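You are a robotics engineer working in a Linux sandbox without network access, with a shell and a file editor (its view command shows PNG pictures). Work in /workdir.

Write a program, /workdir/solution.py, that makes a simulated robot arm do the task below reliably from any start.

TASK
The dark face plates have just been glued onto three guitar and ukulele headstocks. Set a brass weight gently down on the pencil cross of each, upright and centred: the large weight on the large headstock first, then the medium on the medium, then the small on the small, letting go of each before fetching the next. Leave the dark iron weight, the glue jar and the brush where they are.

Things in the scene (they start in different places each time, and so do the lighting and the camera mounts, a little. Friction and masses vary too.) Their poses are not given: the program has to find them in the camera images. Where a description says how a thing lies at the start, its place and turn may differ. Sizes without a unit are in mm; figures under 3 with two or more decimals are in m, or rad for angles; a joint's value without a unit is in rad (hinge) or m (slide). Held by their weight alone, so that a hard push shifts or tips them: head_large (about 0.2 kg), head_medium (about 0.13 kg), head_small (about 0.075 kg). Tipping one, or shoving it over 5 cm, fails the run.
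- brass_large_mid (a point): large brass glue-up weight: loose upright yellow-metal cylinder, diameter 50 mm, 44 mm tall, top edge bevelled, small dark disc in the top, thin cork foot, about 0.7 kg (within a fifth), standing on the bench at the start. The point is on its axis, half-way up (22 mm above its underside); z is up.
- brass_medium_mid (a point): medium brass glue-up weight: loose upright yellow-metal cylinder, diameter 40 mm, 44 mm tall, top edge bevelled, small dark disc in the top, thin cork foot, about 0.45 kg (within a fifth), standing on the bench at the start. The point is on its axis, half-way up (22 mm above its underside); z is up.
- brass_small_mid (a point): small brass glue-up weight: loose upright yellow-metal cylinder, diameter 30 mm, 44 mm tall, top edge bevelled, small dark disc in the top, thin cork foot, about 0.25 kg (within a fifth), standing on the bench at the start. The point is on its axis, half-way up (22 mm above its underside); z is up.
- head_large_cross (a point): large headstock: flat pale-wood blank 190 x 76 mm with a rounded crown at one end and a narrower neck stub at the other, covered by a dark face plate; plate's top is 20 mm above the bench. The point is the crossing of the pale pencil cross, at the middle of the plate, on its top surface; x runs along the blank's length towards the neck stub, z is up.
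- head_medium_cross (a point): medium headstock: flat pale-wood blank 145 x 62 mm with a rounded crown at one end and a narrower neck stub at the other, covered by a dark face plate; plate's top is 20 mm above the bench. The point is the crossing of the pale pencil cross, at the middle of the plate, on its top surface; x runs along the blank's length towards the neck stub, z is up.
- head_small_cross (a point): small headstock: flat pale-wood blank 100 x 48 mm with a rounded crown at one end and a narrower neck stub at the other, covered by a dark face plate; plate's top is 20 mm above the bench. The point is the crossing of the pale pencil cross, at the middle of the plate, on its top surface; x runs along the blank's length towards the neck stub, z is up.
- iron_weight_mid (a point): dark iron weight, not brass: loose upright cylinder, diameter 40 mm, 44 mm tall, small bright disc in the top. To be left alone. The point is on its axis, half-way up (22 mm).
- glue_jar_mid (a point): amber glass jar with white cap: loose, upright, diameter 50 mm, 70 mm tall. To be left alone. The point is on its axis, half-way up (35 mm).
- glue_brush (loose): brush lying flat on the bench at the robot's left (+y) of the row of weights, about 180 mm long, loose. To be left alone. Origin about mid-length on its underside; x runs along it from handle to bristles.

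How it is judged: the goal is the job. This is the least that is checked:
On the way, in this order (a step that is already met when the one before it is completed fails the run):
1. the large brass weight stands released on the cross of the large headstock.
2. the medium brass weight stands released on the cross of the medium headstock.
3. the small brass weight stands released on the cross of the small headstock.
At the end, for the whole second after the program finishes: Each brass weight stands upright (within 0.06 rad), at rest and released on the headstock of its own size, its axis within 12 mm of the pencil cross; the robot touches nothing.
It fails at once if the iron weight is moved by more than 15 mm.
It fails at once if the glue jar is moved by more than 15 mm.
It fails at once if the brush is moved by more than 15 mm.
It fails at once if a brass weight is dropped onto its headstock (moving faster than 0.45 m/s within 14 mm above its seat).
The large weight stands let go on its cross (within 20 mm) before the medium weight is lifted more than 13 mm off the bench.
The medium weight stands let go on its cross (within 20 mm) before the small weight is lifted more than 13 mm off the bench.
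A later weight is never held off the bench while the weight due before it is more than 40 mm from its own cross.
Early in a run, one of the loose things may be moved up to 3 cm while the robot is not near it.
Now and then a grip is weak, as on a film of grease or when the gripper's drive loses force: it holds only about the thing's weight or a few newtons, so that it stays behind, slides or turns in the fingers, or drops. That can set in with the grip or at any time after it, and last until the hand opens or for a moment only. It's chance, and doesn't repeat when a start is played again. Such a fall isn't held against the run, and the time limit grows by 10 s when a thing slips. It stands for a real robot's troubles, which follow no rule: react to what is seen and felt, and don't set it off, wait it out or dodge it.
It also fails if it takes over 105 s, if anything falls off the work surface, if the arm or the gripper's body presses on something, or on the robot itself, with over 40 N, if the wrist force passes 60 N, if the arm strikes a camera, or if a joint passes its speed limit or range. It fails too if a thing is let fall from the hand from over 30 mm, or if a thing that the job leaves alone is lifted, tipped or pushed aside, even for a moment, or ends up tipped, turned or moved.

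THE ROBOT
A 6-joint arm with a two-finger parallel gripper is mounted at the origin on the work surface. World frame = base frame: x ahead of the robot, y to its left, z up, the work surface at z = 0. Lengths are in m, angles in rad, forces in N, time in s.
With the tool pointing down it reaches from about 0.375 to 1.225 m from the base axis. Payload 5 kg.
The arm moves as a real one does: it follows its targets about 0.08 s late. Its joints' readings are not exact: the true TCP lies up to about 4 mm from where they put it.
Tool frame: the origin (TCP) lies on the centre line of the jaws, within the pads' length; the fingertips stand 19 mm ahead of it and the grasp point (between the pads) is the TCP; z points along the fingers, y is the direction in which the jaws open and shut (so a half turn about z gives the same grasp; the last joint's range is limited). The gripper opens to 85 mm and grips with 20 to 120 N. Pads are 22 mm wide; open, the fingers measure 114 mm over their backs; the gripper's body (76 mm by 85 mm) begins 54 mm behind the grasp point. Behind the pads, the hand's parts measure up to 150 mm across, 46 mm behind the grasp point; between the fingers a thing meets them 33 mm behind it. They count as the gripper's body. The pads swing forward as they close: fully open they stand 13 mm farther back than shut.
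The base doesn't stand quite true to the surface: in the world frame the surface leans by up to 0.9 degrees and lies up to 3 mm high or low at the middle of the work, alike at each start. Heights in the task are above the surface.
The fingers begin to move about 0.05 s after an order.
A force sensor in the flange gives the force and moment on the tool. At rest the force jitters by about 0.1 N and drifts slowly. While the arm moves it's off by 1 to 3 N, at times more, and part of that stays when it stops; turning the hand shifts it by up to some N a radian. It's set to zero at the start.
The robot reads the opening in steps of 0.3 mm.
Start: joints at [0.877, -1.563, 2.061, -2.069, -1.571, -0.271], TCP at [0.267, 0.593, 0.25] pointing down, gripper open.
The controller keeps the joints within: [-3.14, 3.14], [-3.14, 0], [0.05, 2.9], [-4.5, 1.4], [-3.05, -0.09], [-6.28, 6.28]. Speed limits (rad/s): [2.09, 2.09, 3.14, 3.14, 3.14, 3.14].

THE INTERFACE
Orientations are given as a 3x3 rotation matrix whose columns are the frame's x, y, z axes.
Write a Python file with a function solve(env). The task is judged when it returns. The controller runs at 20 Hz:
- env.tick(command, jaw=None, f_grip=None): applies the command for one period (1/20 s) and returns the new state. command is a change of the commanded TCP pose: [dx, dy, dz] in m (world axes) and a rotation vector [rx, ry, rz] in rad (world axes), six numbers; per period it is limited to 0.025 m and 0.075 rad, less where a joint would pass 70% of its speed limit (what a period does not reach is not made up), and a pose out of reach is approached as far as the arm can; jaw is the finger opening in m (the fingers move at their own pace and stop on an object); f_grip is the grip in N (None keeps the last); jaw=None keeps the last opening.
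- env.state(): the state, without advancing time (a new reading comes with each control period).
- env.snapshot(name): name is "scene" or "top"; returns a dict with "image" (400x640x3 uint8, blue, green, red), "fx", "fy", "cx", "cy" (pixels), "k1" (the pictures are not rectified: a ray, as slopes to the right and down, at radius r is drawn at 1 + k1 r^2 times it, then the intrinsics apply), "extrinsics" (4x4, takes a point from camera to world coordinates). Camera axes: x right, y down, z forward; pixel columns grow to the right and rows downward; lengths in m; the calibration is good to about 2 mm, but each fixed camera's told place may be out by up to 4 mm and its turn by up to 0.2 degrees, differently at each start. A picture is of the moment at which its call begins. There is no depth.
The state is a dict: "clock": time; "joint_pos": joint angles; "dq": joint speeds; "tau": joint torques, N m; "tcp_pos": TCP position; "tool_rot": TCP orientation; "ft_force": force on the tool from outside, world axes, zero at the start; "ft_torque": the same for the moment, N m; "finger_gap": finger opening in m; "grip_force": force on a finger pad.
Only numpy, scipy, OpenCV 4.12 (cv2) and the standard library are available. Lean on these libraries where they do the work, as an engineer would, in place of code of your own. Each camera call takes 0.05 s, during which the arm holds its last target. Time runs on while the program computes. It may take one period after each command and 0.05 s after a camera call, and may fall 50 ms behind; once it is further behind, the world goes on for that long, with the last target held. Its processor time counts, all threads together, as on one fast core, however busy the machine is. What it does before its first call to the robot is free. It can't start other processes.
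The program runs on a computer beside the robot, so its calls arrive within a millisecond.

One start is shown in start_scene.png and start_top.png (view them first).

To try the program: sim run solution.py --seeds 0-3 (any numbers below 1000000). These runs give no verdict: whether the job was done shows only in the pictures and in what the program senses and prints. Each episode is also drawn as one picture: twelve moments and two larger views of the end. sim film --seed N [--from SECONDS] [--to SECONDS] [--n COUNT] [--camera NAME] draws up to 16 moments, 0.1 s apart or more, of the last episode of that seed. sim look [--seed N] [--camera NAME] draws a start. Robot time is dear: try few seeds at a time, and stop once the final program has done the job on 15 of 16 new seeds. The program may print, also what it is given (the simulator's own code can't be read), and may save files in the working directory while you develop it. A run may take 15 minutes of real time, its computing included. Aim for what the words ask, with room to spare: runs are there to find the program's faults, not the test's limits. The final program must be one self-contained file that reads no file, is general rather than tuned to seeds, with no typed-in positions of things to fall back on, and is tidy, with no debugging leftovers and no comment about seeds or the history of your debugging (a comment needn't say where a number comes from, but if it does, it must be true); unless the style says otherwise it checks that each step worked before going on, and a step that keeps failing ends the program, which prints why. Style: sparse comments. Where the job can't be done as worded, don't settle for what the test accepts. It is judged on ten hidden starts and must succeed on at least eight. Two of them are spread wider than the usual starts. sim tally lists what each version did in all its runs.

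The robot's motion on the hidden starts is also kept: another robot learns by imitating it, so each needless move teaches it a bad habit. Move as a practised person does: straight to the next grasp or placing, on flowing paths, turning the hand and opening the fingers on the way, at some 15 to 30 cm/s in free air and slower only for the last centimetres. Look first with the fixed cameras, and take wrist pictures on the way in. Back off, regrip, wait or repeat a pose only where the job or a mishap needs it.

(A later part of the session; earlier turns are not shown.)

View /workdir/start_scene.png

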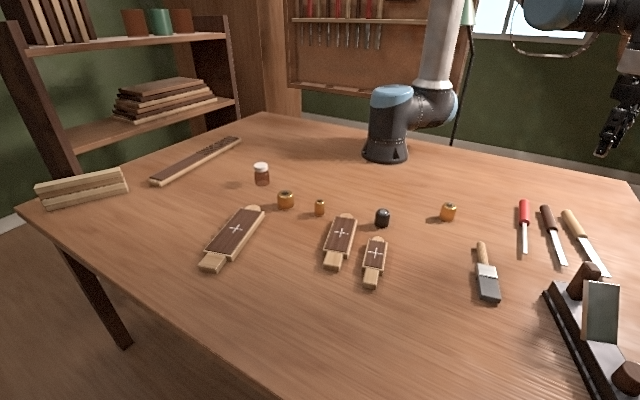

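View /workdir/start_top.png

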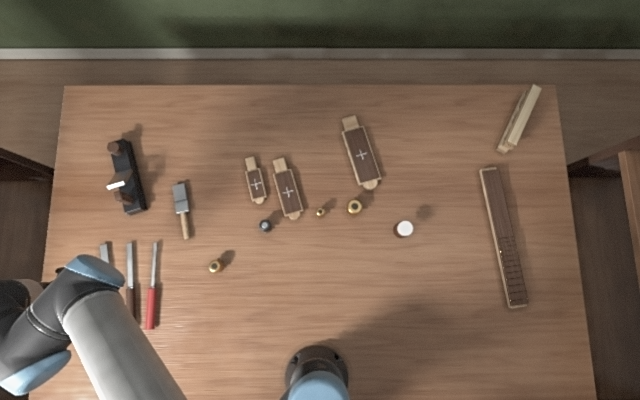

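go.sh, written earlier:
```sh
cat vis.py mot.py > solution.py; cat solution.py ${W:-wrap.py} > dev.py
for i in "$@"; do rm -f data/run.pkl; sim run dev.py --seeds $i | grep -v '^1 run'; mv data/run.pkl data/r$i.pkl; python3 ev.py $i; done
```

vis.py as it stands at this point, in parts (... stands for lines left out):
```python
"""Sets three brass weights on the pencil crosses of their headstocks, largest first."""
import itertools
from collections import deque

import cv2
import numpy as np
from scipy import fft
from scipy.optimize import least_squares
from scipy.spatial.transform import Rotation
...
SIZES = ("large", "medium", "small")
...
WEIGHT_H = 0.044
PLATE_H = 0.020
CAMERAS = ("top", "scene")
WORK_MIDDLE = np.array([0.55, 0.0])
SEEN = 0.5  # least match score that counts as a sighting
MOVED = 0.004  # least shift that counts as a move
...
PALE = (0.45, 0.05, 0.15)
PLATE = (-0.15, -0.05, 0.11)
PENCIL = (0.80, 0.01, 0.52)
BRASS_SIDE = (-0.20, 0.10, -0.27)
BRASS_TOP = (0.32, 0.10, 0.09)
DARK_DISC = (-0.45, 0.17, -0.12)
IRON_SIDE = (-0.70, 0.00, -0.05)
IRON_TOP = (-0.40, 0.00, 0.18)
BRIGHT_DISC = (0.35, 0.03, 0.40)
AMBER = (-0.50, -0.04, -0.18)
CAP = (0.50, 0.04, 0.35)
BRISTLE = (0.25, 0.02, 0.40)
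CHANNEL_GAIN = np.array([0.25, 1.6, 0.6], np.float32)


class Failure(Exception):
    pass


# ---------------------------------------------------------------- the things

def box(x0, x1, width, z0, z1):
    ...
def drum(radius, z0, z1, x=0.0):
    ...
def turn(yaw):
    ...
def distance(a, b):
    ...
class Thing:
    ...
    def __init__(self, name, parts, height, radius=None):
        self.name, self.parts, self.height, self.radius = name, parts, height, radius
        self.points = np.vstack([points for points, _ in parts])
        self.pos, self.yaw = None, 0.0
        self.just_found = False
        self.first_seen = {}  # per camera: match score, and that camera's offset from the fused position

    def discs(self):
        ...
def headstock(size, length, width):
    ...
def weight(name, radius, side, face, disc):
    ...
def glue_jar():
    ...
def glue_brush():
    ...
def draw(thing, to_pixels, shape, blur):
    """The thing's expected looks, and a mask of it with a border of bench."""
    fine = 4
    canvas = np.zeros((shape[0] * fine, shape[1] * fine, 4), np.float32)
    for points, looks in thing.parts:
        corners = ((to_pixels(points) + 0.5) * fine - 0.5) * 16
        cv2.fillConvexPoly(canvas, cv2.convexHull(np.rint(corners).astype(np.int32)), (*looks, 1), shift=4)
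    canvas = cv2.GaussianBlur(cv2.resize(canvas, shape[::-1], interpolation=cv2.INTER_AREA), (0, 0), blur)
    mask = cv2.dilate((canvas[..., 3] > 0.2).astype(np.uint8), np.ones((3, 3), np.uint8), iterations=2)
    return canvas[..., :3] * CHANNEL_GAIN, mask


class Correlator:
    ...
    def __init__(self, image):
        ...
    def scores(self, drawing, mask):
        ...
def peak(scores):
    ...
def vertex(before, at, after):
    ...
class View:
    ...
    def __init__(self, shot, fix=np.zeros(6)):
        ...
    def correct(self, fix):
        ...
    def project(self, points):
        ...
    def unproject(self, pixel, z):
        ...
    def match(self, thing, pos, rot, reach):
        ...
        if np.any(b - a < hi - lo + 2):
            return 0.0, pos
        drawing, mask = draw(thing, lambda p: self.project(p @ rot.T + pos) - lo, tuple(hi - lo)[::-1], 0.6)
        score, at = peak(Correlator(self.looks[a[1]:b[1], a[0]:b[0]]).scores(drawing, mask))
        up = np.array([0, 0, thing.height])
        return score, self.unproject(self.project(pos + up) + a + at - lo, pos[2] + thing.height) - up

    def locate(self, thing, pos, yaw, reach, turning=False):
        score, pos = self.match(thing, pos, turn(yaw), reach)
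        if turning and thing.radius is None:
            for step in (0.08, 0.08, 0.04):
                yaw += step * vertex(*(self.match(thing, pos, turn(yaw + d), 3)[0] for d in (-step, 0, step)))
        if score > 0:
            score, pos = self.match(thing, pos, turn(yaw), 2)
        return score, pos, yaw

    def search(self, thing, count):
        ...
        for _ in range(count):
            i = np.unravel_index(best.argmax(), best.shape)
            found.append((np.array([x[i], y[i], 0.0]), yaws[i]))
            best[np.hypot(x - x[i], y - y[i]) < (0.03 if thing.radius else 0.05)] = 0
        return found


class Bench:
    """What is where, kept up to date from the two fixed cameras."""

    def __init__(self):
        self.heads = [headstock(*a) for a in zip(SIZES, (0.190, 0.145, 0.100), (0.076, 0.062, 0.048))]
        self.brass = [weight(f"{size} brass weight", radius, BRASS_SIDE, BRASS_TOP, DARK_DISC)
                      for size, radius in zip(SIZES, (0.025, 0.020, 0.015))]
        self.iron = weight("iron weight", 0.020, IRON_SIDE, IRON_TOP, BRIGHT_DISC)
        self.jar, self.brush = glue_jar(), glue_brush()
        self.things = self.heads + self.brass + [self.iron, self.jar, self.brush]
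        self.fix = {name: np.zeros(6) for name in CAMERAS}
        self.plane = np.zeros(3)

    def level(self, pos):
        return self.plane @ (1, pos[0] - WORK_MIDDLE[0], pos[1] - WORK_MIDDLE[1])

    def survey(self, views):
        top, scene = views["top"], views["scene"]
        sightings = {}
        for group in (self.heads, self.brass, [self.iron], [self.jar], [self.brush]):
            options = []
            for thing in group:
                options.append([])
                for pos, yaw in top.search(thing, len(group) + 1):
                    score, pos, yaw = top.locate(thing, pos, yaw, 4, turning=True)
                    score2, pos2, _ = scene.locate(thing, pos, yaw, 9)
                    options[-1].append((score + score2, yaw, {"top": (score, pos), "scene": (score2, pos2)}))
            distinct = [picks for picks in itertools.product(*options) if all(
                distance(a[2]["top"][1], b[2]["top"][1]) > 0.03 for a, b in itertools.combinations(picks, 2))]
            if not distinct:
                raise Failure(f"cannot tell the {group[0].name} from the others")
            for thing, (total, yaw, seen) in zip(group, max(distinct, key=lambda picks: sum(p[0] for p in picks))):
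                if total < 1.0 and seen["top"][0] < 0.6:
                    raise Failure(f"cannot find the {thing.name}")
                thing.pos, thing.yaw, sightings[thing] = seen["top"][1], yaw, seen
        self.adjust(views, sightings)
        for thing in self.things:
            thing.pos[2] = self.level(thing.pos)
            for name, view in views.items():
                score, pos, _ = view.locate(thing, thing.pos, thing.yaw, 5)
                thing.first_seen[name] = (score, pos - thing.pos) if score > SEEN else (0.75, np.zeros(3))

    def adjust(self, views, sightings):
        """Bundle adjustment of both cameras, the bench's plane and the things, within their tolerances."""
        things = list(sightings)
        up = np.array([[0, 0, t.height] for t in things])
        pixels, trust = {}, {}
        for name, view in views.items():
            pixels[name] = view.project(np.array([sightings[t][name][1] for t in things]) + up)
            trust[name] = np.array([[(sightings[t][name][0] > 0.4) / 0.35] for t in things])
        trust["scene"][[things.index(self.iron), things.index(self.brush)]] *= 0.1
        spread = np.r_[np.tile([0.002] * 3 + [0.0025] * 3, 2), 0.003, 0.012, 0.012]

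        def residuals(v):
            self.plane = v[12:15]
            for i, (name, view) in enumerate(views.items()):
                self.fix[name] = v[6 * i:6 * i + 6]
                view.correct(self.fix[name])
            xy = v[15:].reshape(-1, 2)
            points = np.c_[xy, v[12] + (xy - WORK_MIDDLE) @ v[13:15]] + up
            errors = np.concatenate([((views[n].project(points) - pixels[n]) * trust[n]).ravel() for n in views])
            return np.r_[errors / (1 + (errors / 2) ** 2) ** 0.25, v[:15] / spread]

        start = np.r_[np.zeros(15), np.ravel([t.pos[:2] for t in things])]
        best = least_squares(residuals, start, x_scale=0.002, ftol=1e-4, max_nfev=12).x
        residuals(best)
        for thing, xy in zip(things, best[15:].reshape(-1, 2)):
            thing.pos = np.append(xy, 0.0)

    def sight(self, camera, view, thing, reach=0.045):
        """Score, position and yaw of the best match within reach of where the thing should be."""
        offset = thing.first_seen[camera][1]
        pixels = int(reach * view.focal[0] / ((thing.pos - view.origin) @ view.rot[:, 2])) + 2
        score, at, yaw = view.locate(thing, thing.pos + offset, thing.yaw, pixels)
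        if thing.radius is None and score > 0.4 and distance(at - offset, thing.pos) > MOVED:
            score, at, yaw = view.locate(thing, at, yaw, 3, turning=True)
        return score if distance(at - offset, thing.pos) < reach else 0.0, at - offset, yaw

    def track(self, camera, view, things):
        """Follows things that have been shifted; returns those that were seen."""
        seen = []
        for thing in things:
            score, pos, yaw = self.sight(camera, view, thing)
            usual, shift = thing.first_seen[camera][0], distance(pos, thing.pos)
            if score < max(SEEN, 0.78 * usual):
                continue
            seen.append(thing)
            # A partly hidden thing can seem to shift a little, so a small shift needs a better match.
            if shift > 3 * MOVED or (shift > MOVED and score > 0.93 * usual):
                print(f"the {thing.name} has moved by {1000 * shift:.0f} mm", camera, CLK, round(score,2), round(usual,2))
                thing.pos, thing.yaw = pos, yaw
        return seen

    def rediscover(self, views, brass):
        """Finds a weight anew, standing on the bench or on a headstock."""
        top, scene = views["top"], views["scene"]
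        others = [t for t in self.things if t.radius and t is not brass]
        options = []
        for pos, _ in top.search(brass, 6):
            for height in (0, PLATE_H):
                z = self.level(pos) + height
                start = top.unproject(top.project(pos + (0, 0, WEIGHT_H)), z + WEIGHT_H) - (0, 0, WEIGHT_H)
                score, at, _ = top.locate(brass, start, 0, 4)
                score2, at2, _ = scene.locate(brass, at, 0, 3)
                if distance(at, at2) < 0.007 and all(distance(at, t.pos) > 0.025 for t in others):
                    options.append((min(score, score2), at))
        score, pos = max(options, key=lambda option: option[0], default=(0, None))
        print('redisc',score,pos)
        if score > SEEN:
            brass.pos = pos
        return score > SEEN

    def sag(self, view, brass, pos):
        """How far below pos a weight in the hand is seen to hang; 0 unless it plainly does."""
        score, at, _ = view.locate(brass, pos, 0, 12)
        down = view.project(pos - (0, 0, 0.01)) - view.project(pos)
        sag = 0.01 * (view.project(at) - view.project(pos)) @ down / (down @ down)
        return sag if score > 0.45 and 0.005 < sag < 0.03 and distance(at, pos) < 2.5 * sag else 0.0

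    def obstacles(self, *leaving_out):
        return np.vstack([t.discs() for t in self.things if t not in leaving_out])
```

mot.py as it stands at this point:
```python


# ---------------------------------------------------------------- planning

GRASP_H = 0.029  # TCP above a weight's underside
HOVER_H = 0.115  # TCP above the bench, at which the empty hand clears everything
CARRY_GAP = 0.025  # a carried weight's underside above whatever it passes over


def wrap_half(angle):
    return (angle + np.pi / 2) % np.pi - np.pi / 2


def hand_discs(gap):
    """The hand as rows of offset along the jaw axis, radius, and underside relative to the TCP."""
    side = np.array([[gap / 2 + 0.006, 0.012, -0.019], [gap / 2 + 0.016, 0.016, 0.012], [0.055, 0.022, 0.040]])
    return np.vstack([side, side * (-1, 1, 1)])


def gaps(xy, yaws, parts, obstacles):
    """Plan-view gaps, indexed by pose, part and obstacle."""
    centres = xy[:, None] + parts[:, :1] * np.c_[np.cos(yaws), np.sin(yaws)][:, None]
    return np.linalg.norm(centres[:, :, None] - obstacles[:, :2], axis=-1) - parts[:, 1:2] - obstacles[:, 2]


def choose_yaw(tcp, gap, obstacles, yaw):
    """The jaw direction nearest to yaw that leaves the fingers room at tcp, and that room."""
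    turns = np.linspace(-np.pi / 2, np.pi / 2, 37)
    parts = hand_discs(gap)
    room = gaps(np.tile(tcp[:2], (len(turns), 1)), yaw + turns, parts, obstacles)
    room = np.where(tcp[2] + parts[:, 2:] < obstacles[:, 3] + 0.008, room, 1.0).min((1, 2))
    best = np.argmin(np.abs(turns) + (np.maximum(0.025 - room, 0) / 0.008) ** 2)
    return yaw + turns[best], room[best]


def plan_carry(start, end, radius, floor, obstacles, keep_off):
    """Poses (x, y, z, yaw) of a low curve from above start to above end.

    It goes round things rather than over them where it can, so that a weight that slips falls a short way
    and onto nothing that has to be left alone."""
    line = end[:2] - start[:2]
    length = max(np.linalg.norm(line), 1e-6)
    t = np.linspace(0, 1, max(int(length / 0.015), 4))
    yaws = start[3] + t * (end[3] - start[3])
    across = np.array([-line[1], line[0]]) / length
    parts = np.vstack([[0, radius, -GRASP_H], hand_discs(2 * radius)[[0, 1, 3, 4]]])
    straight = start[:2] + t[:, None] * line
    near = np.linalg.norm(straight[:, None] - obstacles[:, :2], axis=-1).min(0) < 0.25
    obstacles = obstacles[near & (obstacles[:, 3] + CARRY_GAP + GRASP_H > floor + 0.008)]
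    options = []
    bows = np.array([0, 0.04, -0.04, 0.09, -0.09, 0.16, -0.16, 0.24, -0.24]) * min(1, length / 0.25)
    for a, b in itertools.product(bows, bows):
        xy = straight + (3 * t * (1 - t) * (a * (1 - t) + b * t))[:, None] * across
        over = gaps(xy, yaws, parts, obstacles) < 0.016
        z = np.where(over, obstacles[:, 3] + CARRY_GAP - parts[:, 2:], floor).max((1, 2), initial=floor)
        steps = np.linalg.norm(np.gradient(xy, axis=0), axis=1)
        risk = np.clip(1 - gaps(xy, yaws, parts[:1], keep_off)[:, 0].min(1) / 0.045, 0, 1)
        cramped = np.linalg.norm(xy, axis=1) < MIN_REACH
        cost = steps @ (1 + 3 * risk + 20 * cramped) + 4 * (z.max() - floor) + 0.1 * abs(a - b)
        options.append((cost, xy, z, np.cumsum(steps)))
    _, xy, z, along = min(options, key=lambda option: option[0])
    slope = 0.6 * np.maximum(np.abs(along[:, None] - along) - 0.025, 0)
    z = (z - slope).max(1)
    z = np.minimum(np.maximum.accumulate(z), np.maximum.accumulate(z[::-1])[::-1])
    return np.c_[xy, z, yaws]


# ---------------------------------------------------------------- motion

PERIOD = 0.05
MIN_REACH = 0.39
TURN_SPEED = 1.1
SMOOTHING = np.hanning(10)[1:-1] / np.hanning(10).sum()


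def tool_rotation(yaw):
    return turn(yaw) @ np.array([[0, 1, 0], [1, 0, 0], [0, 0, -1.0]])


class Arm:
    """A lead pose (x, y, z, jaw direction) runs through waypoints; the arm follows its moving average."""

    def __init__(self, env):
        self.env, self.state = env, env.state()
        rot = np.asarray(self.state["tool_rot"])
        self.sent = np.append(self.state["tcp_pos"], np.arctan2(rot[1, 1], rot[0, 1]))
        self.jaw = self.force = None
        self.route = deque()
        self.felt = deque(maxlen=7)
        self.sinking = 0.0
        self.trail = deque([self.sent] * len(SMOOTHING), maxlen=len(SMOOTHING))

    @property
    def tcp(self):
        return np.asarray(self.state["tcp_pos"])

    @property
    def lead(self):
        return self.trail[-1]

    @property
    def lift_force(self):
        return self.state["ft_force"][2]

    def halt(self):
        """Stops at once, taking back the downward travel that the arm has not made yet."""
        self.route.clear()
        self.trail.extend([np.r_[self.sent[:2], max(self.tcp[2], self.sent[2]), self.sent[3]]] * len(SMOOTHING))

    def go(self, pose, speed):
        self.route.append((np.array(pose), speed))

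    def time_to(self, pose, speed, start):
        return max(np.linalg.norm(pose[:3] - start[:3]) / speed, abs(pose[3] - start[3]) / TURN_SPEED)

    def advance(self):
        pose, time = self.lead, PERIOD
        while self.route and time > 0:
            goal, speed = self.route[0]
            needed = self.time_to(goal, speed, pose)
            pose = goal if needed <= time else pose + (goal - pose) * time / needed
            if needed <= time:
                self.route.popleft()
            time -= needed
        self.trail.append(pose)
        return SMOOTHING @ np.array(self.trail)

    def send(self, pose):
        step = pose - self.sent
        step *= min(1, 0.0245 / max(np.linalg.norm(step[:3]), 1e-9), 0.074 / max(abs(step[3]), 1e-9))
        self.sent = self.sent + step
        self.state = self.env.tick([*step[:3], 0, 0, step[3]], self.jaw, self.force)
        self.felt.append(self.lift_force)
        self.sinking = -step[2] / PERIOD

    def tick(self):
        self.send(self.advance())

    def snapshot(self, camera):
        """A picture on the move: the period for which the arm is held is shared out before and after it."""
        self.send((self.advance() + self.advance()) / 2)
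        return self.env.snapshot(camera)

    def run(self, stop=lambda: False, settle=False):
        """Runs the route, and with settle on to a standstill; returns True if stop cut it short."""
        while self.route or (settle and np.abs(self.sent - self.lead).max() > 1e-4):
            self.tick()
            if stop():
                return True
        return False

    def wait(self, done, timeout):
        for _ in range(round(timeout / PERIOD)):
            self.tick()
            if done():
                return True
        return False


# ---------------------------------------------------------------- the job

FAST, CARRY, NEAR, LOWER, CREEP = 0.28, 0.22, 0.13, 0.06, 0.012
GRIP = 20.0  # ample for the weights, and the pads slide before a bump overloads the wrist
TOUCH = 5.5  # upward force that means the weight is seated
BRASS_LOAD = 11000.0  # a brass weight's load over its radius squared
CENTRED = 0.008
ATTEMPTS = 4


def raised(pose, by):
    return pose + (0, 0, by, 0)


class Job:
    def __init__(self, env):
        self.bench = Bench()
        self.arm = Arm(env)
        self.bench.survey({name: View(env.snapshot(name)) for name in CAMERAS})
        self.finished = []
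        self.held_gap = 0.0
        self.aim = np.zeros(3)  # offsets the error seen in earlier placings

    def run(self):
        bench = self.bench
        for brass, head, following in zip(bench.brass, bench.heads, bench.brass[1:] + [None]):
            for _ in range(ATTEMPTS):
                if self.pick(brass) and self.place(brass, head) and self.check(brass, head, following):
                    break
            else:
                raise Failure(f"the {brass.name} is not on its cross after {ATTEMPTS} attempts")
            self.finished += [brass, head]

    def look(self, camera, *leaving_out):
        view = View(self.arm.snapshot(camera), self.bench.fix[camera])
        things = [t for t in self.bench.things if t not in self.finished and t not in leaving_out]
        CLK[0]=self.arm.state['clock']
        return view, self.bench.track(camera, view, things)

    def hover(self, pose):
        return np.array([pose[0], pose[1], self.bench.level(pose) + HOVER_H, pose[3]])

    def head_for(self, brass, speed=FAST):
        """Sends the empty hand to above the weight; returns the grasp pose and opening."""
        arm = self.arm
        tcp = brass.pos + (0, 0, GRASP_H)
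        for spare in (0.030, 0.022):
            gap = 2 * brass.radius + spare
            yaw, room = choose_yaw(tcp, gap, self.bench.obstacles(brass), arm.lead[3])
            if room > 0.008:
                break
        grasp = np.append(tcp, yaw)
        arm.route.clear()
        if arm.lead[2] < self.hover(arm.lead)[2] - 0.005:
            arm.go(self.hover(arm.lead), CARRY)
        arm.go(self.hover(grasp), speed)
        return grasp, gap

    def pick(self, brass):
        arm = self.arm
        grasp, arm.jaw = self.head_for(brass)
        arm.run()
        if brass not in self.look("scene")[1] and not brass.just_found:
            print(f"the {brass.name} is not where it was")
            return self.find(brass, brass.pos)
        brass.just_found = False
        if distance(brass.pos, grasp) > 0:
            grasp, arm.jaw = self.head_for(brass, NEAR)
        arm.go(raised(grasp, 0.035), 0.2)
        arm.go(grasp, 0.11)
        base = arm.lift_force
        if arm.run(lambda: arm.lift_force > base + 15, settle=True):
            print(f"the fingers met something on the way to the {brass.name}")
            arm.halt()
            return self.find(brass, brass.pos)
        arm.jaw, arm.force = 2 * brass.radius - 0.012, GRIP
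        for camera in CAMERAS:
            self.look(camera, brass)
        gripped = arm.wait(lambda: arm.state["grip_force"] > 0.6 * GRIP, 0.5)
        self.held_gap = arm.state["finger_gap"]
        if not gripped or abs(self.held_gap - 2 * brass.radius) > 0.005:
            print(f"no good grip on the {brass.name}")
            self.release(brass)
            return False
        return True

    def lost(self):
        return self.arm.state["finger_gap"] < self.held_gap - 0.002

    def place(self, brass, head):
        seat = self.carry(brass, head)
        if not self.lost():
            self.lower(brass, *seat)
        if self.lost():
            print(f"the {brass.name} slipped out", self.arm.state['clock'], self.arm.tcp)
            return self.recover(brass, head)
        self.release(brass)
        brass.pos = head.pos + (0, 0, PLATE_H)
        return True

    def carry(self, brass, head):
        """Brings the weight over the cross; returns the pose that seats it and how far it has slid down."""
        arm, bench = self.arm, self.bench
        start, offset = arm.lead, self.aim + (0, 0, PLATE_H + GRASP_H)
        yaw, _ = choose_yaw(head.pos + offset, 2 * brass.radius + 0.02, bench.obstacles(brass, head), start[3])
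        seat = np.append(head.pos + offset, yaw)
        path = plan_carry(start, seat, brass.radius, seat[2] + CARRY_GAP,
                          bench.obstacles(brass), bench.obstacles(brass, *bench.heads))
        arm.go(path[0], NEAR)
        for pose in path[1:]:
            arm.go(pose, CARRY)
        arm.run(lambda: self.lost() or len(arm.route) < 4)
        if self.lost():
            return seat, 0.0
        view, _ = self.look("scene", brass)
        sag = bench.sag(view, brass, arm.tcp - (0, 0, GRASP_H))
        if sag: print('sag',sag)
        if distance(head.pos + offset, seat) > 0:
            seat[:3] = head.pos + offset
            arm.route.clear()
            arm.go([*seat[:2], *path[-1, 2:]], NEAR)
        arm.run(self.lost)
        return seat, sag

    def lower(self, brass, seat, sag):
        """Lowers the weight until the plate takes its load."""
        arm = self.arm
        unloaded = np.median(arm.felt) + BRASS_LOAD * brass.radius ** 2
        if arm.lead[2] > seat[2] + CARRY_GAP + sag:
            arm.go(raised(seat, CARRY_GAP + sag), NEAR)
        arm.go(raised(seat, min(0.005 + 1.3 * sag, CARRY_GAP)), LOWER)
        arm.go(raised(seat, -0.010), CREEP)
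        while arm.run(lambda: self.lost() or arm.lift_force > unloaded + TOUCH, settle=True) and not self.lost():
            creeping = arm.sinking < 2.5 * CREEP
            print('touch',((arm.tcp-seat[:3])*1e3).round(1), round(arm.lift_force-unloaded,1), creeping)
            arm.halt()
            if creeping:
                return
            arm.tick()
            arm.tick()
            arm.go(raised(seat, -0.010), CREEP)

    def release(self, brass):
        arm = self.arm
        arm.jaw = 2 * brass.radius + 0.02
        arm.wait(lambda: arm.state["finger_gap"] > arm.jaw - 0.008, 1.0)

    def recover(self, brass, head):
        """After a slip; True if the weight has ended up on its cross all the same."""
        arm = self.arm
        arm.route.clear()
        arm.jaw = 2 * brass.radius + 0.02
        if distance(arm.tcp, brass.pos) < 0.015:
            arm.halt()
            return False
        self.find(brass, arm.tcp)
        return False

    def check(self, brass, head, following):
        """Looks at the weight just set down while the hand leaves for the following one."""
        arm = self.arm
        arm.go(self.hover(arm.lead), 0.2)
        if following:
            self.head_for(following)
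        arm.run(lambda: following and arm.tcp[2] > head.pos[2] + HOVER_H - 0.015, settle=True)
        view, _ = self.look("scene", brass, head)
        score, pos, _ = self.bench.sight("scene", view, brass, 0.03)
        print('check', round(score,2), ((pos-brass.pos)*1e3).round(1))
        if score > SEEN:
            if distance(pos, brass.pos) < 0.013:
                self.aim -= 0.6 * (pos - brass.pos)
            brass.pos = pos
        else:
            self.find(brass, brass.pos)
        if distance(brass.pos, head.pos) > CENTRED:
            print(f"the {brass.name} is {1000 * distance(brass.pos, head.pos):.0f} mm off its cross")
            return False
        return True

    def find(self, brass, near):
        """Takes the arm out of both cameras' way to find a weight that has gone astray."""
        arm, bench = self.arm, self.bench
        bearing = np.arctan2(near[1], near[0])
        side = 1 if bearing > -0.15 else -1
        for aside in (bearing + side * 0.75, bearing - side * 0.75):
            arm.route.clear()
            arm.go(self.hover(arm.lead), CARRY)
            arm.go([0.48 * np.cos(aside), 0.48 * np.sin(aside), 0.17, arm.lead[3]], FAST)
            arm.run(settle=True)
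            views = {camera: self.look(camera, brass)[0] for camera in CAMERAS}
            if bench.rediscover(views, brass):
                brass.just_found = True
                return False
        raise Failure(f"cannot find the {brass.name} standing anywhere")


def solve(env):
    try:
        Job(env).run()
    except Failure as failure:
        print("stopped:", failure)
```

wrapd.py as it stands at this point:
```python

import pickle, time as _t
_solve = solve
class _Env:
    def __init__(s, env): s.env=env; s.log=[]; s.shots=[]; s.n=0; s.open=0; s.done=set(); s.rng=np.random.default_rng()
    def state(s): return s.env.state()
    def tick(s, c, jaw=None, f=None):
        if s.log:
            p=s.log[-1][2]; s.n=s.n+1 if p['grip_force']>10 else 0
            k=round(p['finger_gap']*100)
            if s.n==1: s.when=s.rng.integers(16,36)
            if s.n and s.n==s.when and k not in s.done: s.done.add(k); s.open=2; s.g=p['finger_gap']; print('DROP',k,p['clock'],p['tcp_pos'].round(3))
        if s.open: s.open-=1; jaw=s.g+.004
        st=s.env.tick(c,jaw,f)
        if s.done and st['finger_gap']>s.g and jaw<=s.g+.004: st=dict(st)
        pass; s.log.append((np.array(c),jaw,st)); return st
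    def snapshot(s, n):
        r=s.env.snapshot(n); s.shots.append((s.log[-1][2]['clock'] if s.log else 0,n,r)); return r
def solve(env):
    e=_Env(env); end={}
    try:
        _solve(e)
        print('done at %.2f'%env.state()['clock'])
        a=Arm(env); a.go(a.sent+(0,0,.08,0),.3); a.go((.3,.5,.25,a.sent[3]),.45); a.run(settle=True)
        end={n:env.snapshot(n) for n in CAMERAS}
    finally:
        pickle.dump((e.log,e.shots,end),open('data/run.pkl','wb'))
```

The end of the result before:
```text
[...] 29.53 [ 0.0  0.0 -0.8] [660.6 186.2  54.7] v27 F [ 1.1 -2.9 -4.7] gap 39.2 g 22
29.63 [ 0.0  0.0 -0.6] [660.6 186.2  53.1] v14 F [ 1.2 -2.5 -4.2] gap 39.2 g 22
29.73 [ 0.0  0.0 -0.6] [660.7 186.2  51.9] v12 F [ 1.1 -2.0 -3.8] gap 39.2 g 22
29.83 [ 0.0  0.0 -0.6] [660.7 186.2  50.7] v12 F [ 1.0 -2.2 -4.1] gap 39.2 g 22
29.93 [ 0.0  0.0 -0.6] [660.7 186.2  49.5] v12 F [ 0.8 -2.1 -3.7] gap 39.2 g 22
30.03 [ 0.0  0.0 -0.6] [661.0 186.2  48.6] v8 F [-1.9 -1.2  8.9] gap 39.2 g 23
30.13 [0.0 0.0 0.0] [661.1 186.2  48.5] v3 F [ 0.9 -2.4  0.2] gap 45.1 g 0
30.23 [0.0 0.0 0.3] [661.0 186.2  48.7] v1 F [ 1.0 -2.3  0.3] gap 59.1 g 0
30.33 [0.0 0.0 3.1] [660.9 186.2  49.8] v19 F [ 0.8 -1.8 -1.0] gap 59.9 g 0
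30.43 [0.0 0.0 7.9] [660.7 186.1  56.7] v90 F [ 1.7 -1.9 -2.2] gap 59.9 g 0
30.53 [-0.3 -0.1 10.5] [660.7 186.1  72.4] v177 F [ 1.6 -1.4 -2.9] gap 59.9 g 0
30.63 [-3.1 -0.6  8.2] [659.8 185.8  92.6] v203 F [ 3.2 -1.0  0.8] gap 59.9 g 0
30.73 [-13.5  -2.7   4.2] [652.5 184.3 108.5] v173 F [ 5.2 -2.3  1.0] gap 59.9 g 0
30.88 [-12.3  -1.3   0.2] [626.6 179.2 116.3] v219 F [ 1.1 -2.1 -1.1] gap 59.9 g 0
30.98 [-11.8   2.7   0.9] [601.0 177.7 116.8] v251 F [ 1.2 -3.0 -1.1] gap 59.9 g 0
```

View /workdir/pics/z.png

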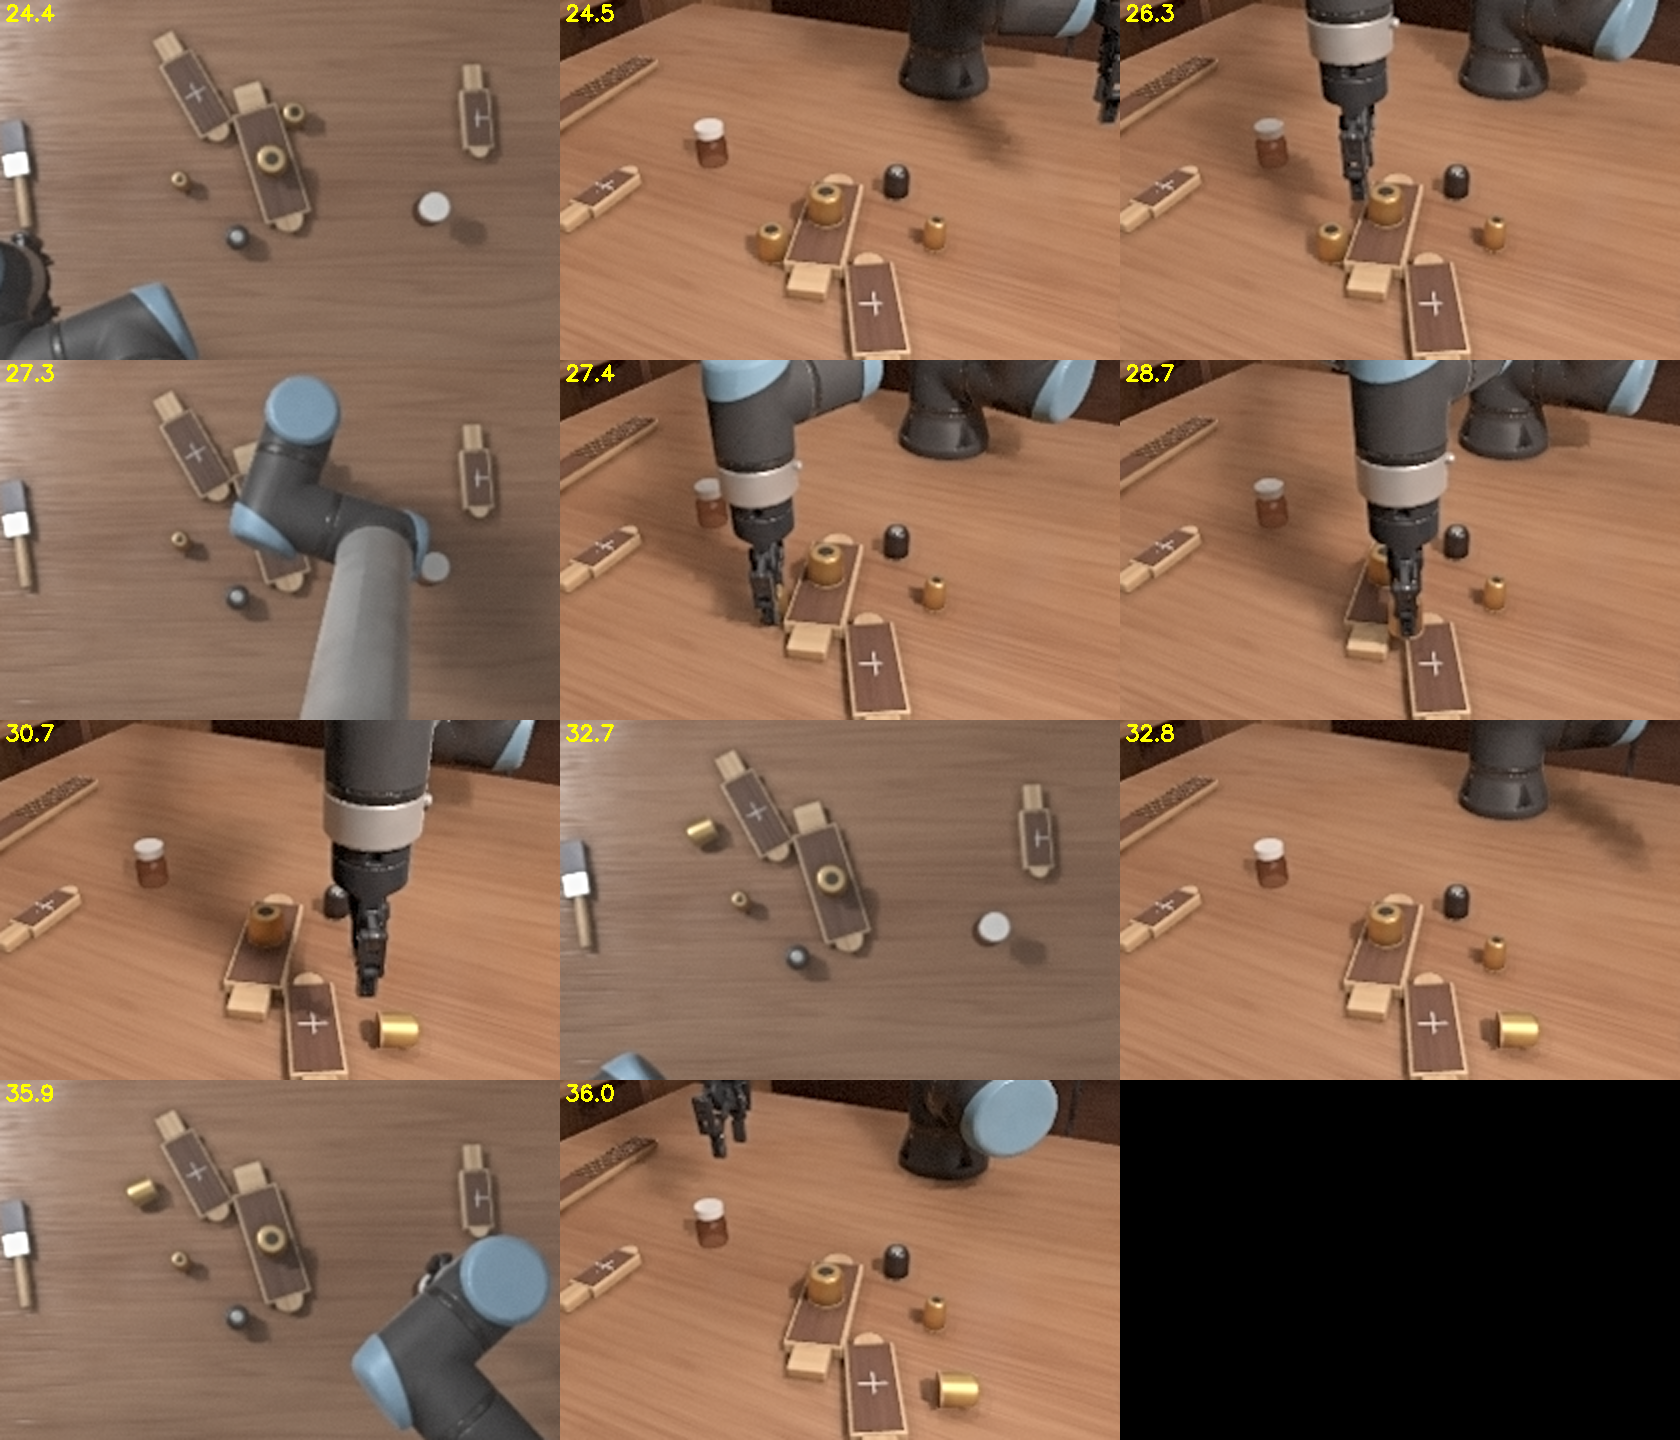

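```bash
cd /workdir; python3 - <<'E'
s=open('vis.py').read()
s=s[:s.index('class Bench:')].replace('CLK=[0]\n','').replace("        self.just_found = False\n","")
s=s.replace('''    def locate(self, thing, pos, yaw, reach, turning=False):
''','''    def locate(self, thing, pos, yaw, reach, turning=False):
        """Score, position and yaw of the thing's best match near pos."""
''')
s+='''class Bench:
    """What is where, kept up to date from the two fixed cameras."""

    def __init__(self):
        self.heads = [headstock(*a) for a in zip(SIZES, (0.190, 0.145, 0.100), (0.076, 0.062, 0.048))]
        self.brass = [weight(f"{size} brass weight", radius, BRASS_SIDE, BRASS_TOP, DARK_DISC)
                      for size, radius in zip(SIZES, (0.025, 0.020, 0.015))]
        self.iron = weight("iron weight", 0.020, IRON_SIDE, IRON_TOP, BRIGHT_DISC)
        self.jar, self.brush = glue_jar(), glue_brush()
        self.things = self.heads + self.brass + [self.iron, self.jar, self.brush]
        self.fix = {camera: np.zeros(6) for camera in CAMERAS}
        self.plane = np.zeros(3)

    def level(self, pos):
        return self.plane @ (1, pos[0] - WORK_MIDDLE[0], pos[1] - WORK_MIDDLE[1])

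    def obstacles(self, *leaving_out):
        return np.vstack([t.discs() for t in self.things if t not in leaving_out])

    def candidates(self, views, thing, count):
        found = []
        for pos, yaw in views["top"].search(thing, count):
            score, pos, yaw = views["top"].locate(thing, pos + (0, 0, self.level(pos)), yaw, 4, turning=True)
            score2, pos2, _ = views["scene"].locate(thing, pos, yaw, 9)
            found.append(Sighting(score + score2, pos, yaw, {"top": (score, pos), "scene": (score2, pos2)}))
        return found

    def survey(self, views):
        """Finds everything, sharing out look-alikes by their best joint match."""
        sightings = {}
        for group in (self.heads, self.brass, [self.iron], [self.jar], [self.brush]):
            options = itertools.product(*(self.candidates(views, thing, len(group) + 1) for thing in group))
            distinct = [picks for picks in options
                        if all(distance(a.pos, b.pos) > 0.03 for a, b in itertools.combinations(picks, 2))]
            if not distinct:
                raise Failure(f"cannot tell the {group[0].name} from the smaller ones")
            for thing, pick in zip(group, max(distinct, key=lambda picks: sum(p.score for p in picks))):
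                if pick.score < 2 * SEEN and pick.by_camera["top"][0] < 1.2 * SEEN:
                    raise Failure(f"cannot find the {thing.name}")
                thing.pos, thing.yaw, sightings[thing] = pick.pos, pick.yaw, pick.by_camera
        self.adjust(views, sightings)
        for thing, (camera, view) in itertools.product(self.things, views.items()):
            score, pos, _ = view.locate(thing, thing.pos, thing.yaw, 5)
            thing.first_seen[camera] = (score, pos - thing.pos) if score > SEEN else (0.75, np.zeros(3))

    def adjust(self, views, sightings):
        """Bundle adjustment of both cameras, the bench's plane and the things, within their tolerances."""
        things = list(sightings)
        up = np.array([[0, 0, t.height] for t in things])
        pixels, trust = {}, {}
        for camera, view in views.items():
            pixels[camera] = view.project(np.array([sightings[t][camera][1] for t in things]) + up)
            trust[camera] = np.array([[(sightings[t][camera][0] > 0.8 * SEEN) / 0.35] for t in things])
        trust["scene"][[things.index(self.iron), things.index(self.brush)]] *= 0.1  # only roughly modelled
        spread = np.r_[np.tile([0.002] * 3 + [0.0025] * 3, 2), 0.003, 0.012, 0.012]

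        def apply(v):
            for (camera, view), fix in zip(views.items(), v[:12].reshape(2, 6)):
                self.fix[camera] = fix
                view.correct(fix)
            self.plane = v[12:15]
            for thing, xy in zip(things, v[15:].reshape(-1, 2)):
                thing.pos = np.append(xy, self.level(xy))

        def residuals(v):
            apply(v)
            tops = np.array([t.pos for t in things]) + up
            errors = np.ravel([(views[c].project(tops) - pixels[c]) * trust[c] for c in views])
            return np.r_[errors / (1 + (errors / 2) ** 2) ** 0.25, v[:15] / spread]

        start = np.r_[np.zeros(15), np.ravel([t.pos[:2] for t in things])]
        apply(least_squares(residuals, start, x_scale=0.002, ftol=1e-4, max_nfev=12).x)

    def sight(self, camera, view, thing, reach=0.04):
        """Score, position and yaw of the best match within reach of where the thing should be."""
        offset = thing.first_seen[camera][1]
        pixels = int(reach * view.focal[0] / ((thing.pos - view.origin) @ view.rot[:, 2])) + 2
        score, at, yaw = view.locate(thing, thing.pos + offset, thing.yaw, pixels)
        if thing.radius is None and score > 0.8 * SEEN and distance(at - offset, thing.pos) > MOVED:
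            score, at, yaw = view.locate(thing, at, yaw, 3, turning=True)
        return score if distance(at - offset, thing.pos) < reach else 0.0, at - offset, yaw

    def track(self, camera, view, things):
        """Follows things that have been shifted; returns those that were seen."""
        seen = set()
        for thing in things:
            score, pos, yaw = self.sight(camera, view, thing)
            clarity, shift = score / thing.first_seen[camera][0], distance(pos, thing.pos)
            # A partly hidden thing can seem to shift, so a shift needs a clearer match than staying put.
            if score > SEEN and shift > MOVED and clarity > (0.85 if shift > 3 * MOVED else 0.94):
                print(f"the {thing.name} has moved by {1000 * shift:.0f} mm")
                thing.pos, thing.yaw = pos, yaw
                seen.add(thing)
            elif score > SEEN and shift < 1.5 * MOVED:
                seen.add(thing)
        return seen

    def refind_head(self, views, head):
        """Finds a headstock that has been knocked round or has a weight on it."""
        nearby = [c for c in self.candidates(views, head, 5)
                  if distance(c.pos, head.pos) < 0.07 and c.score > 1.7 * SEEN
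                  and distance(c.pos, c.by_camera["scene"][1]) < 0.01
                  and all(distance(c.pos, other.pos) > 0.04 for other in self.heads if other is not head)]
        if nearby:
            best = max(nearby, key=lambda c: c.score)
            head.pos, head.yaw = best.pos, best.yaw
        return bool(nearby)

    def refind_weight(self, views, brass):
        """Finds a weight wherever it stands, on the bench or on a headstock."""
        top, scene = views["top"], views["scene"]
        others = [t for t in self.things if t.radius and t is not brass]
        up = np.array([0, 0, WEIGHT_H])
        best = SEEN, None
        for (pos, _), base in itertools.product(top.search(brass, 6), (0, PLATE_H)):
            start = top.unproject(top.project(pos + up), self.level(pos) + base + WEIGHT_H) - up
            score, at, _ = top.locate(brass, start, 0, 4)
            score2, at2, _ = scene.locate(brass, at, 0, 3)
            if distance(at, at2) < 0.007 and all(distance(at, t.pos) > 0.025 for t in others):
                best = max(best, (min(score, score2), at), key=lambda option: option[0])
        if best[1] is not None:
            brass.pos = best[1]
        return best[1] is not None


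def seen_sag(view, brass, pos):
    """How far below pos a weight in the hand is seen to hang; 0 unless it plainly does."""
    score, at, _ = view.locate(brass, pos, 0, 12)
    down = view.project(pos - (0, 0, 0.01)) - view.project(pos)
    sag = 0.01 * (view.project(at) - view.project(pos)) @ down / (down @ down)
    return sag if score > 0.9 * SEEN and 0.005 < sag < 0.03 and distance(at, pos) < 2.5 * sag else 0.0
'''
s=s.replace("import deque","import deque, namedtuple").replace("class Failure(",'''Sighting = namedtuple("Sighting", "score pos yaw by_camera")


class Failure(''').replace("np.float32)\n\n\nSighting","np.float32)\n\nSighting")
open('vis.py','w').write(s)

s=open('mot.py').read()
s=s.replace('''def wrap_half(angle):
    return (angle + np.pi / 2) % np.pi - np.pi / 2


''','').replace('''def tool_rotation(yaw):
    return turn(yaw) @ np.array([[0, 1, 0], [1, 0, 0], [0, 0, -1.0]])


''','')
s=s.replace("MIN_REACH = 0.39\n","").replace("passes over\n","passes over\nMIN_REACH = 0.39\n")
s=s.replace("floor, obstacles, keep_off):","floor, obstacles, keep_off, other_heads):")
s=s.replace('''        risk = np.clip(1 - gaps(xy, yaws, parts[:1], keep_off)[:, 0].min(1) / 0.045, 0, 1)
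''','''        risk = sum(price * np.clip(1 - gaps(xy, yaws, parts[:1], discs)[:, 0].min(1) / margin, 0, 1)
                   for discs, price, margin in ((keep_off, 3, 0.045), (other_heads, 1, 0.02)))
''').replace("(1 + 3 * risk + 20","(1 + risk + 20")
s=s.replace('''        step *= min(1, 0.0245 / max(np.linalg.norm(step[:3]), 1e-9), 0.074 / max(abs(step[3]), 1e-9))
''','''        swing = (pose[0] * step[1] - pose[1] * step[0]) / (pose[:2] @ pose[:2])
        # Stay inside the controller's limits, since it would not make up what it cuts off.
        step /= max(1, np.linalg.norm(step[:3]) / 0.0245, abs(step[3]) / 0.074,
                    abs(swing) / 0.068, abs(step[3] - swing) / 0.1)
''')
s=s.replace('''    def time_to(self, pose, speed, start):
        return max(np.linalg.norm(pose[:3] - start[:3]) / speed, abs(pose[3] - start[3]) / TURN_SPEED)

''','').replace("needed = self.time_to(goal, speed, pose)","needed = max(np.linalg.norm(goal[:3] - pose[:3]) / speed, abs(goal[3] - pose[3]) / TURN_SPEED)")
s=s[:s.index('FAST, CARRY')]+'''FAST, CARRY, NEAR, LOWER, CREEP = 0.28, 0.20, 0.12, 0.06, 0.012
GRIP = 20.0  # ample for the weights, and the pads slide before a bump overloads the wrist
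BRASS_LOAD = 11000.0  # a brass weight's load over its radius squared
TOUCH = 5.5  # upward force that means the weight is seated
CENTRED = 0.008
ATTEMPTS = 5


def raised(pose, by):
    return pose + (0, 0, by, 0)


class Job:
    def __init__(self, env):
        self.bench = Bench()
        self.arm = Arm(env)
        self.bench.survey({camera: View(env.snapshot(camera)) for camera in CAMERAS})
        self.finished = []
        self.seen = set()  # things whose place has been confirmed for the coming attempt
        self.aim = np.zeros(3)  # offsets the error seen in earlier placings
        self.held_gap = 0.0
        self.slid = False

    def run(self):
        bench = self.bench
        for brass, head, following in zip(bench.brass, bench.heads, bench.brass[1:] + [None]):
            for _ in range(ATTEMPTS):
                if self.pick(brass, head) and self.place(brass, head) and self.check(brass, head, following):
                    break
            else:
                raise Failure(f"the {brass.name} is not on its cross after {ATTEMPTS} attempts")
            self.finished += [brass, head]

    def look(self, camera, *leaving_out):
        view = View(self.arm.snapshot(camera), self.bench.fix[camera])
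        things = [t for t in self.bench.things if t not in self.finished and t not in leaving_out]
        self.seen |= self.bench.track(camera, view, things)
        return view

    def hover(self, pose):
        return np.array([pose[0], pose[1], self.bench.level(pose) + HOVER_H, pose[3]])

    def rise(self):
        arm = self.arm
        arm.route.clear()
        if arm.lead[2] < self.hover(arm.lead)[2] - 0.005:
            arm.go(self.hover(arm.lead), CARRY)

    def grasp_for(self, brass):
        """Grasp pose and jaw opening; the opening is less where neighbours stand close."""
        tcp = brass.pos + (0, 0, GRASP_H)
        for spare in (0.030, 0.022):
            gap = 2 * brass.radius + spare
            yaw, room = choose_yaw(tcp, gap, self.bench.obstacles(brass), self.arm.lead[3])
            if room > 0.008:
                break
        return np.append(tcp, yaw), gap

    def pick(self, brass, head):
        arm = self.arm
        grasp, arm.jaw = self.grasp_for(brass)
        if distance(arm.lead, grasp) > 0.01 or arm.lead[2] > grasp[2] + 0.05:
            self.rise()
            arm.go(self.hover(grasp), FAST)
            arm.run()
            self.look("scene")
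            if brass not in self.seen:
                print(f"the {brass.name} is not seen where it was")
                self.find(brass, head, brass.pos)
                return False
            if distance(brass.pos, grasp) > 0:
                grasp, arm.jaw = self.grasp_for(brass)
                arm.go(self.hover(grasp), NEAR)
            arm.go(raised(grasp, 0.035), CARRY)
        arm.go(grasp, NEAR)
        empty = np.median(arm.felt)
        if arm.run(lambda: arm.lift_force > empty + 15, settle=True):
            print(f"the fingers met something on the way to the {brass.name}")
            arm.halt()
            self.find(brass, head, brass.pos)
            return False
        arm.jaw, arm.force = 2 * brass.radius - 0.012, GRIP
        for camera in CAMERAS:
            self.look(camera, brass)
        gripped = arm.wait(lambda: arm.state["grip_force"] > 0.6 * GRIP, 0.4)
        self.held_gap = arm.state["finger_gap"]
        in_place = abs(self.held_gap - 2 * brass.radius) < 0.004 and head in self.seen
        if gripped and in_place:
            return True
        self.release(brass)
        if in_place:
            print(f"the grip on the {brass.name} is weak")
        else:
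            print(f"the {brass.name} or its headstock is not where it was")
            self.find(brass, head, brass.pos)
        return False

    def lost(self):
        return self.arm.state["finger_gap"] < self.held_gap - 0.002

    def release(self, brass):
        arm = self.arm
        arm.jaw = 2 * brass.radius + 0.02
        arm.wait(lambda: arm.state["finger_gap"] > arm.jaw - 0.008, 1.0)

    def place(self, brass, head):
        """True once the weight is let go on the plate; after a slip, leaves it located for another attempt."""
        arm = self.arm
        seat, sag = self.carry(brass, head)
        if not self.lost():
            self.lower(brass, seat, sag)
        if not self.lost():
            self.slid = sag > 0 or abs(arm.tcp[2] - seat[2]) > 0.005
            self.release(brass)
            brass.pos = head.pos + (0, 0, PLATE_H)
            return True
        if distance(arm.sent, brass.pos) < 0.008 and arm.tcp[2] < brass.pos[2] + GRASP_H + 0.036:
            print(f"the {brass.name} stayed behind")
            arm.halt()
            arm.go([*brass.pos[:2], *arm.lead[2:]], NEAR)
            self.release(brass)
            return False
        print(f"the {brass.name} slipped out")
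        self.slid = True
        arm.jaw = 2 * brass.radius + 0.02
        self.find(brass, head, arm.tcp)
        return distance(brass.pos, head.pos) < CENTRED

    def carry(self, brass, head):
        """Brings the weight over the cross; returns the pose that seats it and how far it has slid down."""
        arm, bench = self.arm, self.bench
        start, offset = arm.lead, self.aim + (0, 0, PLATE_H + GRASP_H)
        yaw, _ = choose_yaw(head.pos + offset, 2 * brass.radius + 0.02, bench.obstacles(brass, head), start[3])
        seat = np.append(head.pos + offset, yaw)
        other_heads = np.vstack([h.discs() for h in bench.heads if h is not head])
        path = plan_carry(start, seat, brass.radius, seat[2] + CARRY_GAP,
                          bench.obstacles(brass), bench.obstacles(brass, *bench.heads), other_heads)
        arm.go(path[0], NEAR)
        for pose in path[1:]:
            arm.go(pose, CARRY)
        if arm.run(lambda: self.lost() or len(arm.route) < 4) and self.lost():
            return seat, 0.0
        view = self.look("scene", brass)
        sag = seen_sag(view, brass, arm.tcp - (0, 0, GRASP_H))
        if distance(head.pos + offset, seat) > 0:
            seat[:3] = head.pos + offset
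            arm.route.clear()
            arm.go([*seat[:2], *path[-1, 2:]], NEAR)
        arm.run(self.lost)
        return seat, sag

    def lower(self, brass, seat, sag):
        """Lowers the weight until the plate takes its load."""
        arm = self.arm
        unloaded = np.median(arm.felt) + BRASS_LOAD * brass.radius ** 2
        if arm.lead[2] > seat[2] + CARRY_GAP + sag:
            arm.go(raised(seat, CARRY_GAP + sag), NEAR)
        arm.go(raised(seat, min(0.005 + 1.3 * sag, CARRY_GAP)), LOWER)
        while True:
            arm.go(raised(seat, -0.010), CREEP)
            touched = arm.run(lambda: self.lost() or arm.lift_force > unloaded + TOUCH, settle=True)
            arm.halt()
            if self.lost() or not touched or arm.sinking < 2.5 * CREEP:
                return
            # At speed the force reading is not to be trusted, so the touch is confirmed at a creep.
            arm.tick()

    def check(self, brass, head, following):
        """Looks at the weight just set down while the hand leaves for the following one."""
        arm, bench = self.arm, self.bench
        self.rise()
        if following:
            arm.go(self.hover(self.grasp_for(following)[0]), FAST)
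        arm.run(lambda: following and arm.tcp[2] > head.pos[2] + HOVER_H - 0.015, settle=True)
        view = self.look("scene", brass, head)
        self.seen = set()
        score, pos, _ = bench.sight("scene", view, brass, 0.03)
        head_score, head_pos, _ = bench.sight("scene", view, head)
        error = pos - head.pos - (0, 0, PLATE_H)
        if score > SEEN and not self.slid and np.linalg.norm(error) < 0.013:
            self.aim[:2] -= 0.5 * error[:2]
        if score > SEEN and distance(pos, head.pos) < CENTRED and not (
                head_score > SEEN and distance(head_pos, head.pos) > 3 * MOVED):
            brass.pos = pos
        else:
            self.find(brass, head, brass.pos)
        miss = distance(brass.pos, head.pos)
        print(f"the {brass.name} stands {1000 * miss:.0f} mm from its cross")
        return miss < CENTRED

    def find(self, brass, head, near):
        """Takes the arm out of both cameras' way to find a weight, and whatever it knocked, anew."""
        arm, bench = self.arm, self.bench
        bearing = np.arctan2(near[1], near[0])
        side = 0.75 if bearing > -0.15 else -0.75
        for stops in ([bearing + side], [bearing, bearing - side]):
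            self.rise()
            for angle in stops:
                arm.go([0.48 * np.cos(angle), 0.48 * np.sin(angle), 0.17, arm.lead[3]], FAST)
            arm.run(settle=True)
            self.seen = set()
            views = {camera: self.look(camera, brass) for camera in CAMERAS}
            self.seen |= {h for h in bench.heads
                          if h not in self.seen and h not in self.finished and bench.refind_head(views, h)}
            if bench.refind_weight(views, brass):
                self.seen.add(brass)
                if head in self.seen:
                    return
        missing = head if brass in self.seen else brass
        raise Failure(f"cannot see the {missing.name} standing upright anywhere")


def solve(env):
    try:
        Job(env).run()
    except Failure as failure:
        print("stopped:", failure)
'''
open('mot.py','w').write(s)
s=open('wrapd.py').read().replace('s.open=2','s.open=4').replace('jaw=s.g+.004','jaw=s.g+.003').replace('integers(16,36)','integers(14,34)');open('wrapd.py','w').write(s)
E
W=wrapd.py bash go.sh 13 9 11 12 15
```

```text
seed 13: ran (37.33 s, 0.28 s of it while the program computed)
  peaks (forces smoothed over 0.04 s; joint_speed as a share of its limit): {'wrist_N': 11.3, 'joint_speed': 0.61}
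  printed:
    DROP 5 4.075 [0.582 0.302 0.075]
    the large brass weight slipped out
    the small headstock has moved by 25 mm
    the large brass weight stands 3 mm from its cross
    DROP 4 16.375 [ 0.587 -0.111  0.075]
    the medium brass weight slipped out
    the medium brass weight stands 1 mm from its cross
    DROP 3 27.925 [0.53  0.155 0.074]
    the small brass weight slipped out
    stopped: cannot see the small brass weight standing upright anywhere
    done at 33.62
seed 13 drawn, picture: /workdir/pics/film_44_13.png
  EVAL 13  [-2.3  0.1] (0.52 0.79, head moved 1) [-0.1  1.9] (0.42 0.77, head moved 1) [-16.5 -18.2] (0.85 0.00, head moved 25) others [0.1 0.5 0.3]
seed 9: ran (43.43 s, 0.38 s of it while the program computed)
  peaks (forces smoothed over 0.04 s; joint_speed as a share of its limit): {'wrist_N': 16.46, 'joint_speed': 0.5}
  printed:
    the large headstock has moved by 23 mm
    DROP 5 6.8333 [ 0.545 -0.143  0.075]
    the large brass weight slipped out
    the large brass weight stands 3 mm from its cross
    DROP 4 20.6833 [ 0.61  -0.009  0.076]
    the medium brass weight slipped out
    the medium brass weight stands 4 mm from its cross
    DROP 3 31.5333 [0.502 0.001 0.076]
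    the small brass weight slipped out
    the small brass weight stands 3 mm from its cross
    done at 39.73
seed 9 drawn, picture: /workdir/pics/film_45_9.png
  EVAL 9  [1.2 2.2] (0.35 0.73, head moved 23) [-5.2 -4.9] (0.43 0.76, head moved 4) [-1.3  1.6] (0.54 0.64, head moved 1) others [0.4 0.7 0.4]
seed 11: ran (34.55 s, 0.4 s of it while the program computed)
  peaks (forces smoothed over 0.04 s; joint_speed as a share of its limit): {'wrist_N': 20.5, 'joint_speed': 0.41}
  printed:
    the large brass weight has moved by 22 mm
    DROP 5 5.5 [ 0.548 -0.167  0.073]
    the large brass weight slipped out
    the large brass weight stands 5 mm from its cross
    the glue jar has moved by 5 mm
    DROP 4 16.85 [0.576 0.125 0.058]
    the medium brass weight stands 1 mm from its cross
    the glue jar has moved by 5 mm
    DROP 3 21.25 [0.545 0.266 0.075]
    the small brass weight slipped out
    the glue jar has moved by 5 mm
    the small brass weight stands 2 mm from its cross
    done at 31.05
seed 11 drawn, picture: /workdir/pics/film_46_11.png
  EVAL 11  [-5.5 -0.3] (0.58 0.74, head moved 1) [-3.4  0.4] (0.50 0.70, head moved 1) [-4.   0.9] (0.39 0.64, head moved 2) others [0.6 0.3 0.2]
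seed 12: ran (41.68 s, 0.63 s of it while the program computed)
  peaks (forces smoothed over 0.04 s; joint_speed as a share of its limit): {'wrist_N': 11.88, 'joint_speed': 0.39}
  printed:
    the medium brass weight has moved by 22 mm
    DROP 5 6.3333 [ 0.531 -0.246  0.071]
    the large brass weight slipped out
    the large brass weight stands 0 mm from its cross
    DROP 4 18.4333 [0.467 0.147 0.076]
    the medium brass weight slipped out
    the medium brass weight stands 2 mm from its cross
    DROP 3 30.2833 [ 0.513 -0.004  0.074]
    the small brass weight slipped out
    the small brass weight stands 1 mm from its cross
    done at 38.38
seed 12 drawn, picture: /workdir/pics/film_47_12.png
  EVAL 12  [0.1 1. ] (0.42 0.72, head moved 1) [-2.3 -0.4] (0.46 0.68, head moved 2) [-1.5 -0.5] (0.36 0.62, head moved 2) others [0.2 0.3 0.3]
seed 15: ran (39.93 s, 0.57 s of it while the program computed)
  peaks (forces smoothed over 0.04 s; joint_speed as a share of its limit): {'wrist_N': 19.26, 'joint_speed': 0.59}
  printed:
    the large headstock has moved by 26 mm
    DROP 5 6.075 [ 0.578 -0.175  0.073]
    the large brass weight slipped out
    the large brass weight stands 3 mm from its cross
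    DROP 4 18.225 [0.554 0.172 0.076]
    the medium brass weight slipped out
    the medium brass weight stands 2 mm from its cross
    DROP 3 30.725 [0.537 0.105 0.072]
    the small brass weight slipped out
    stopped: cannot see the small brass weight standing upright anywhere
    done at 36.27
seed 15 drawn, picture: /workdir/pics/film_48_15.png
  EVAL 15  [-2.2 -0. ] (0.38 0.79, head moved 26) [-1.6 -3.2] (0.55 0.77, head moved 1) [-19.5 -20.3] (0.67 0.00, head moved 1) others [0.8 0.6 0.3]
```

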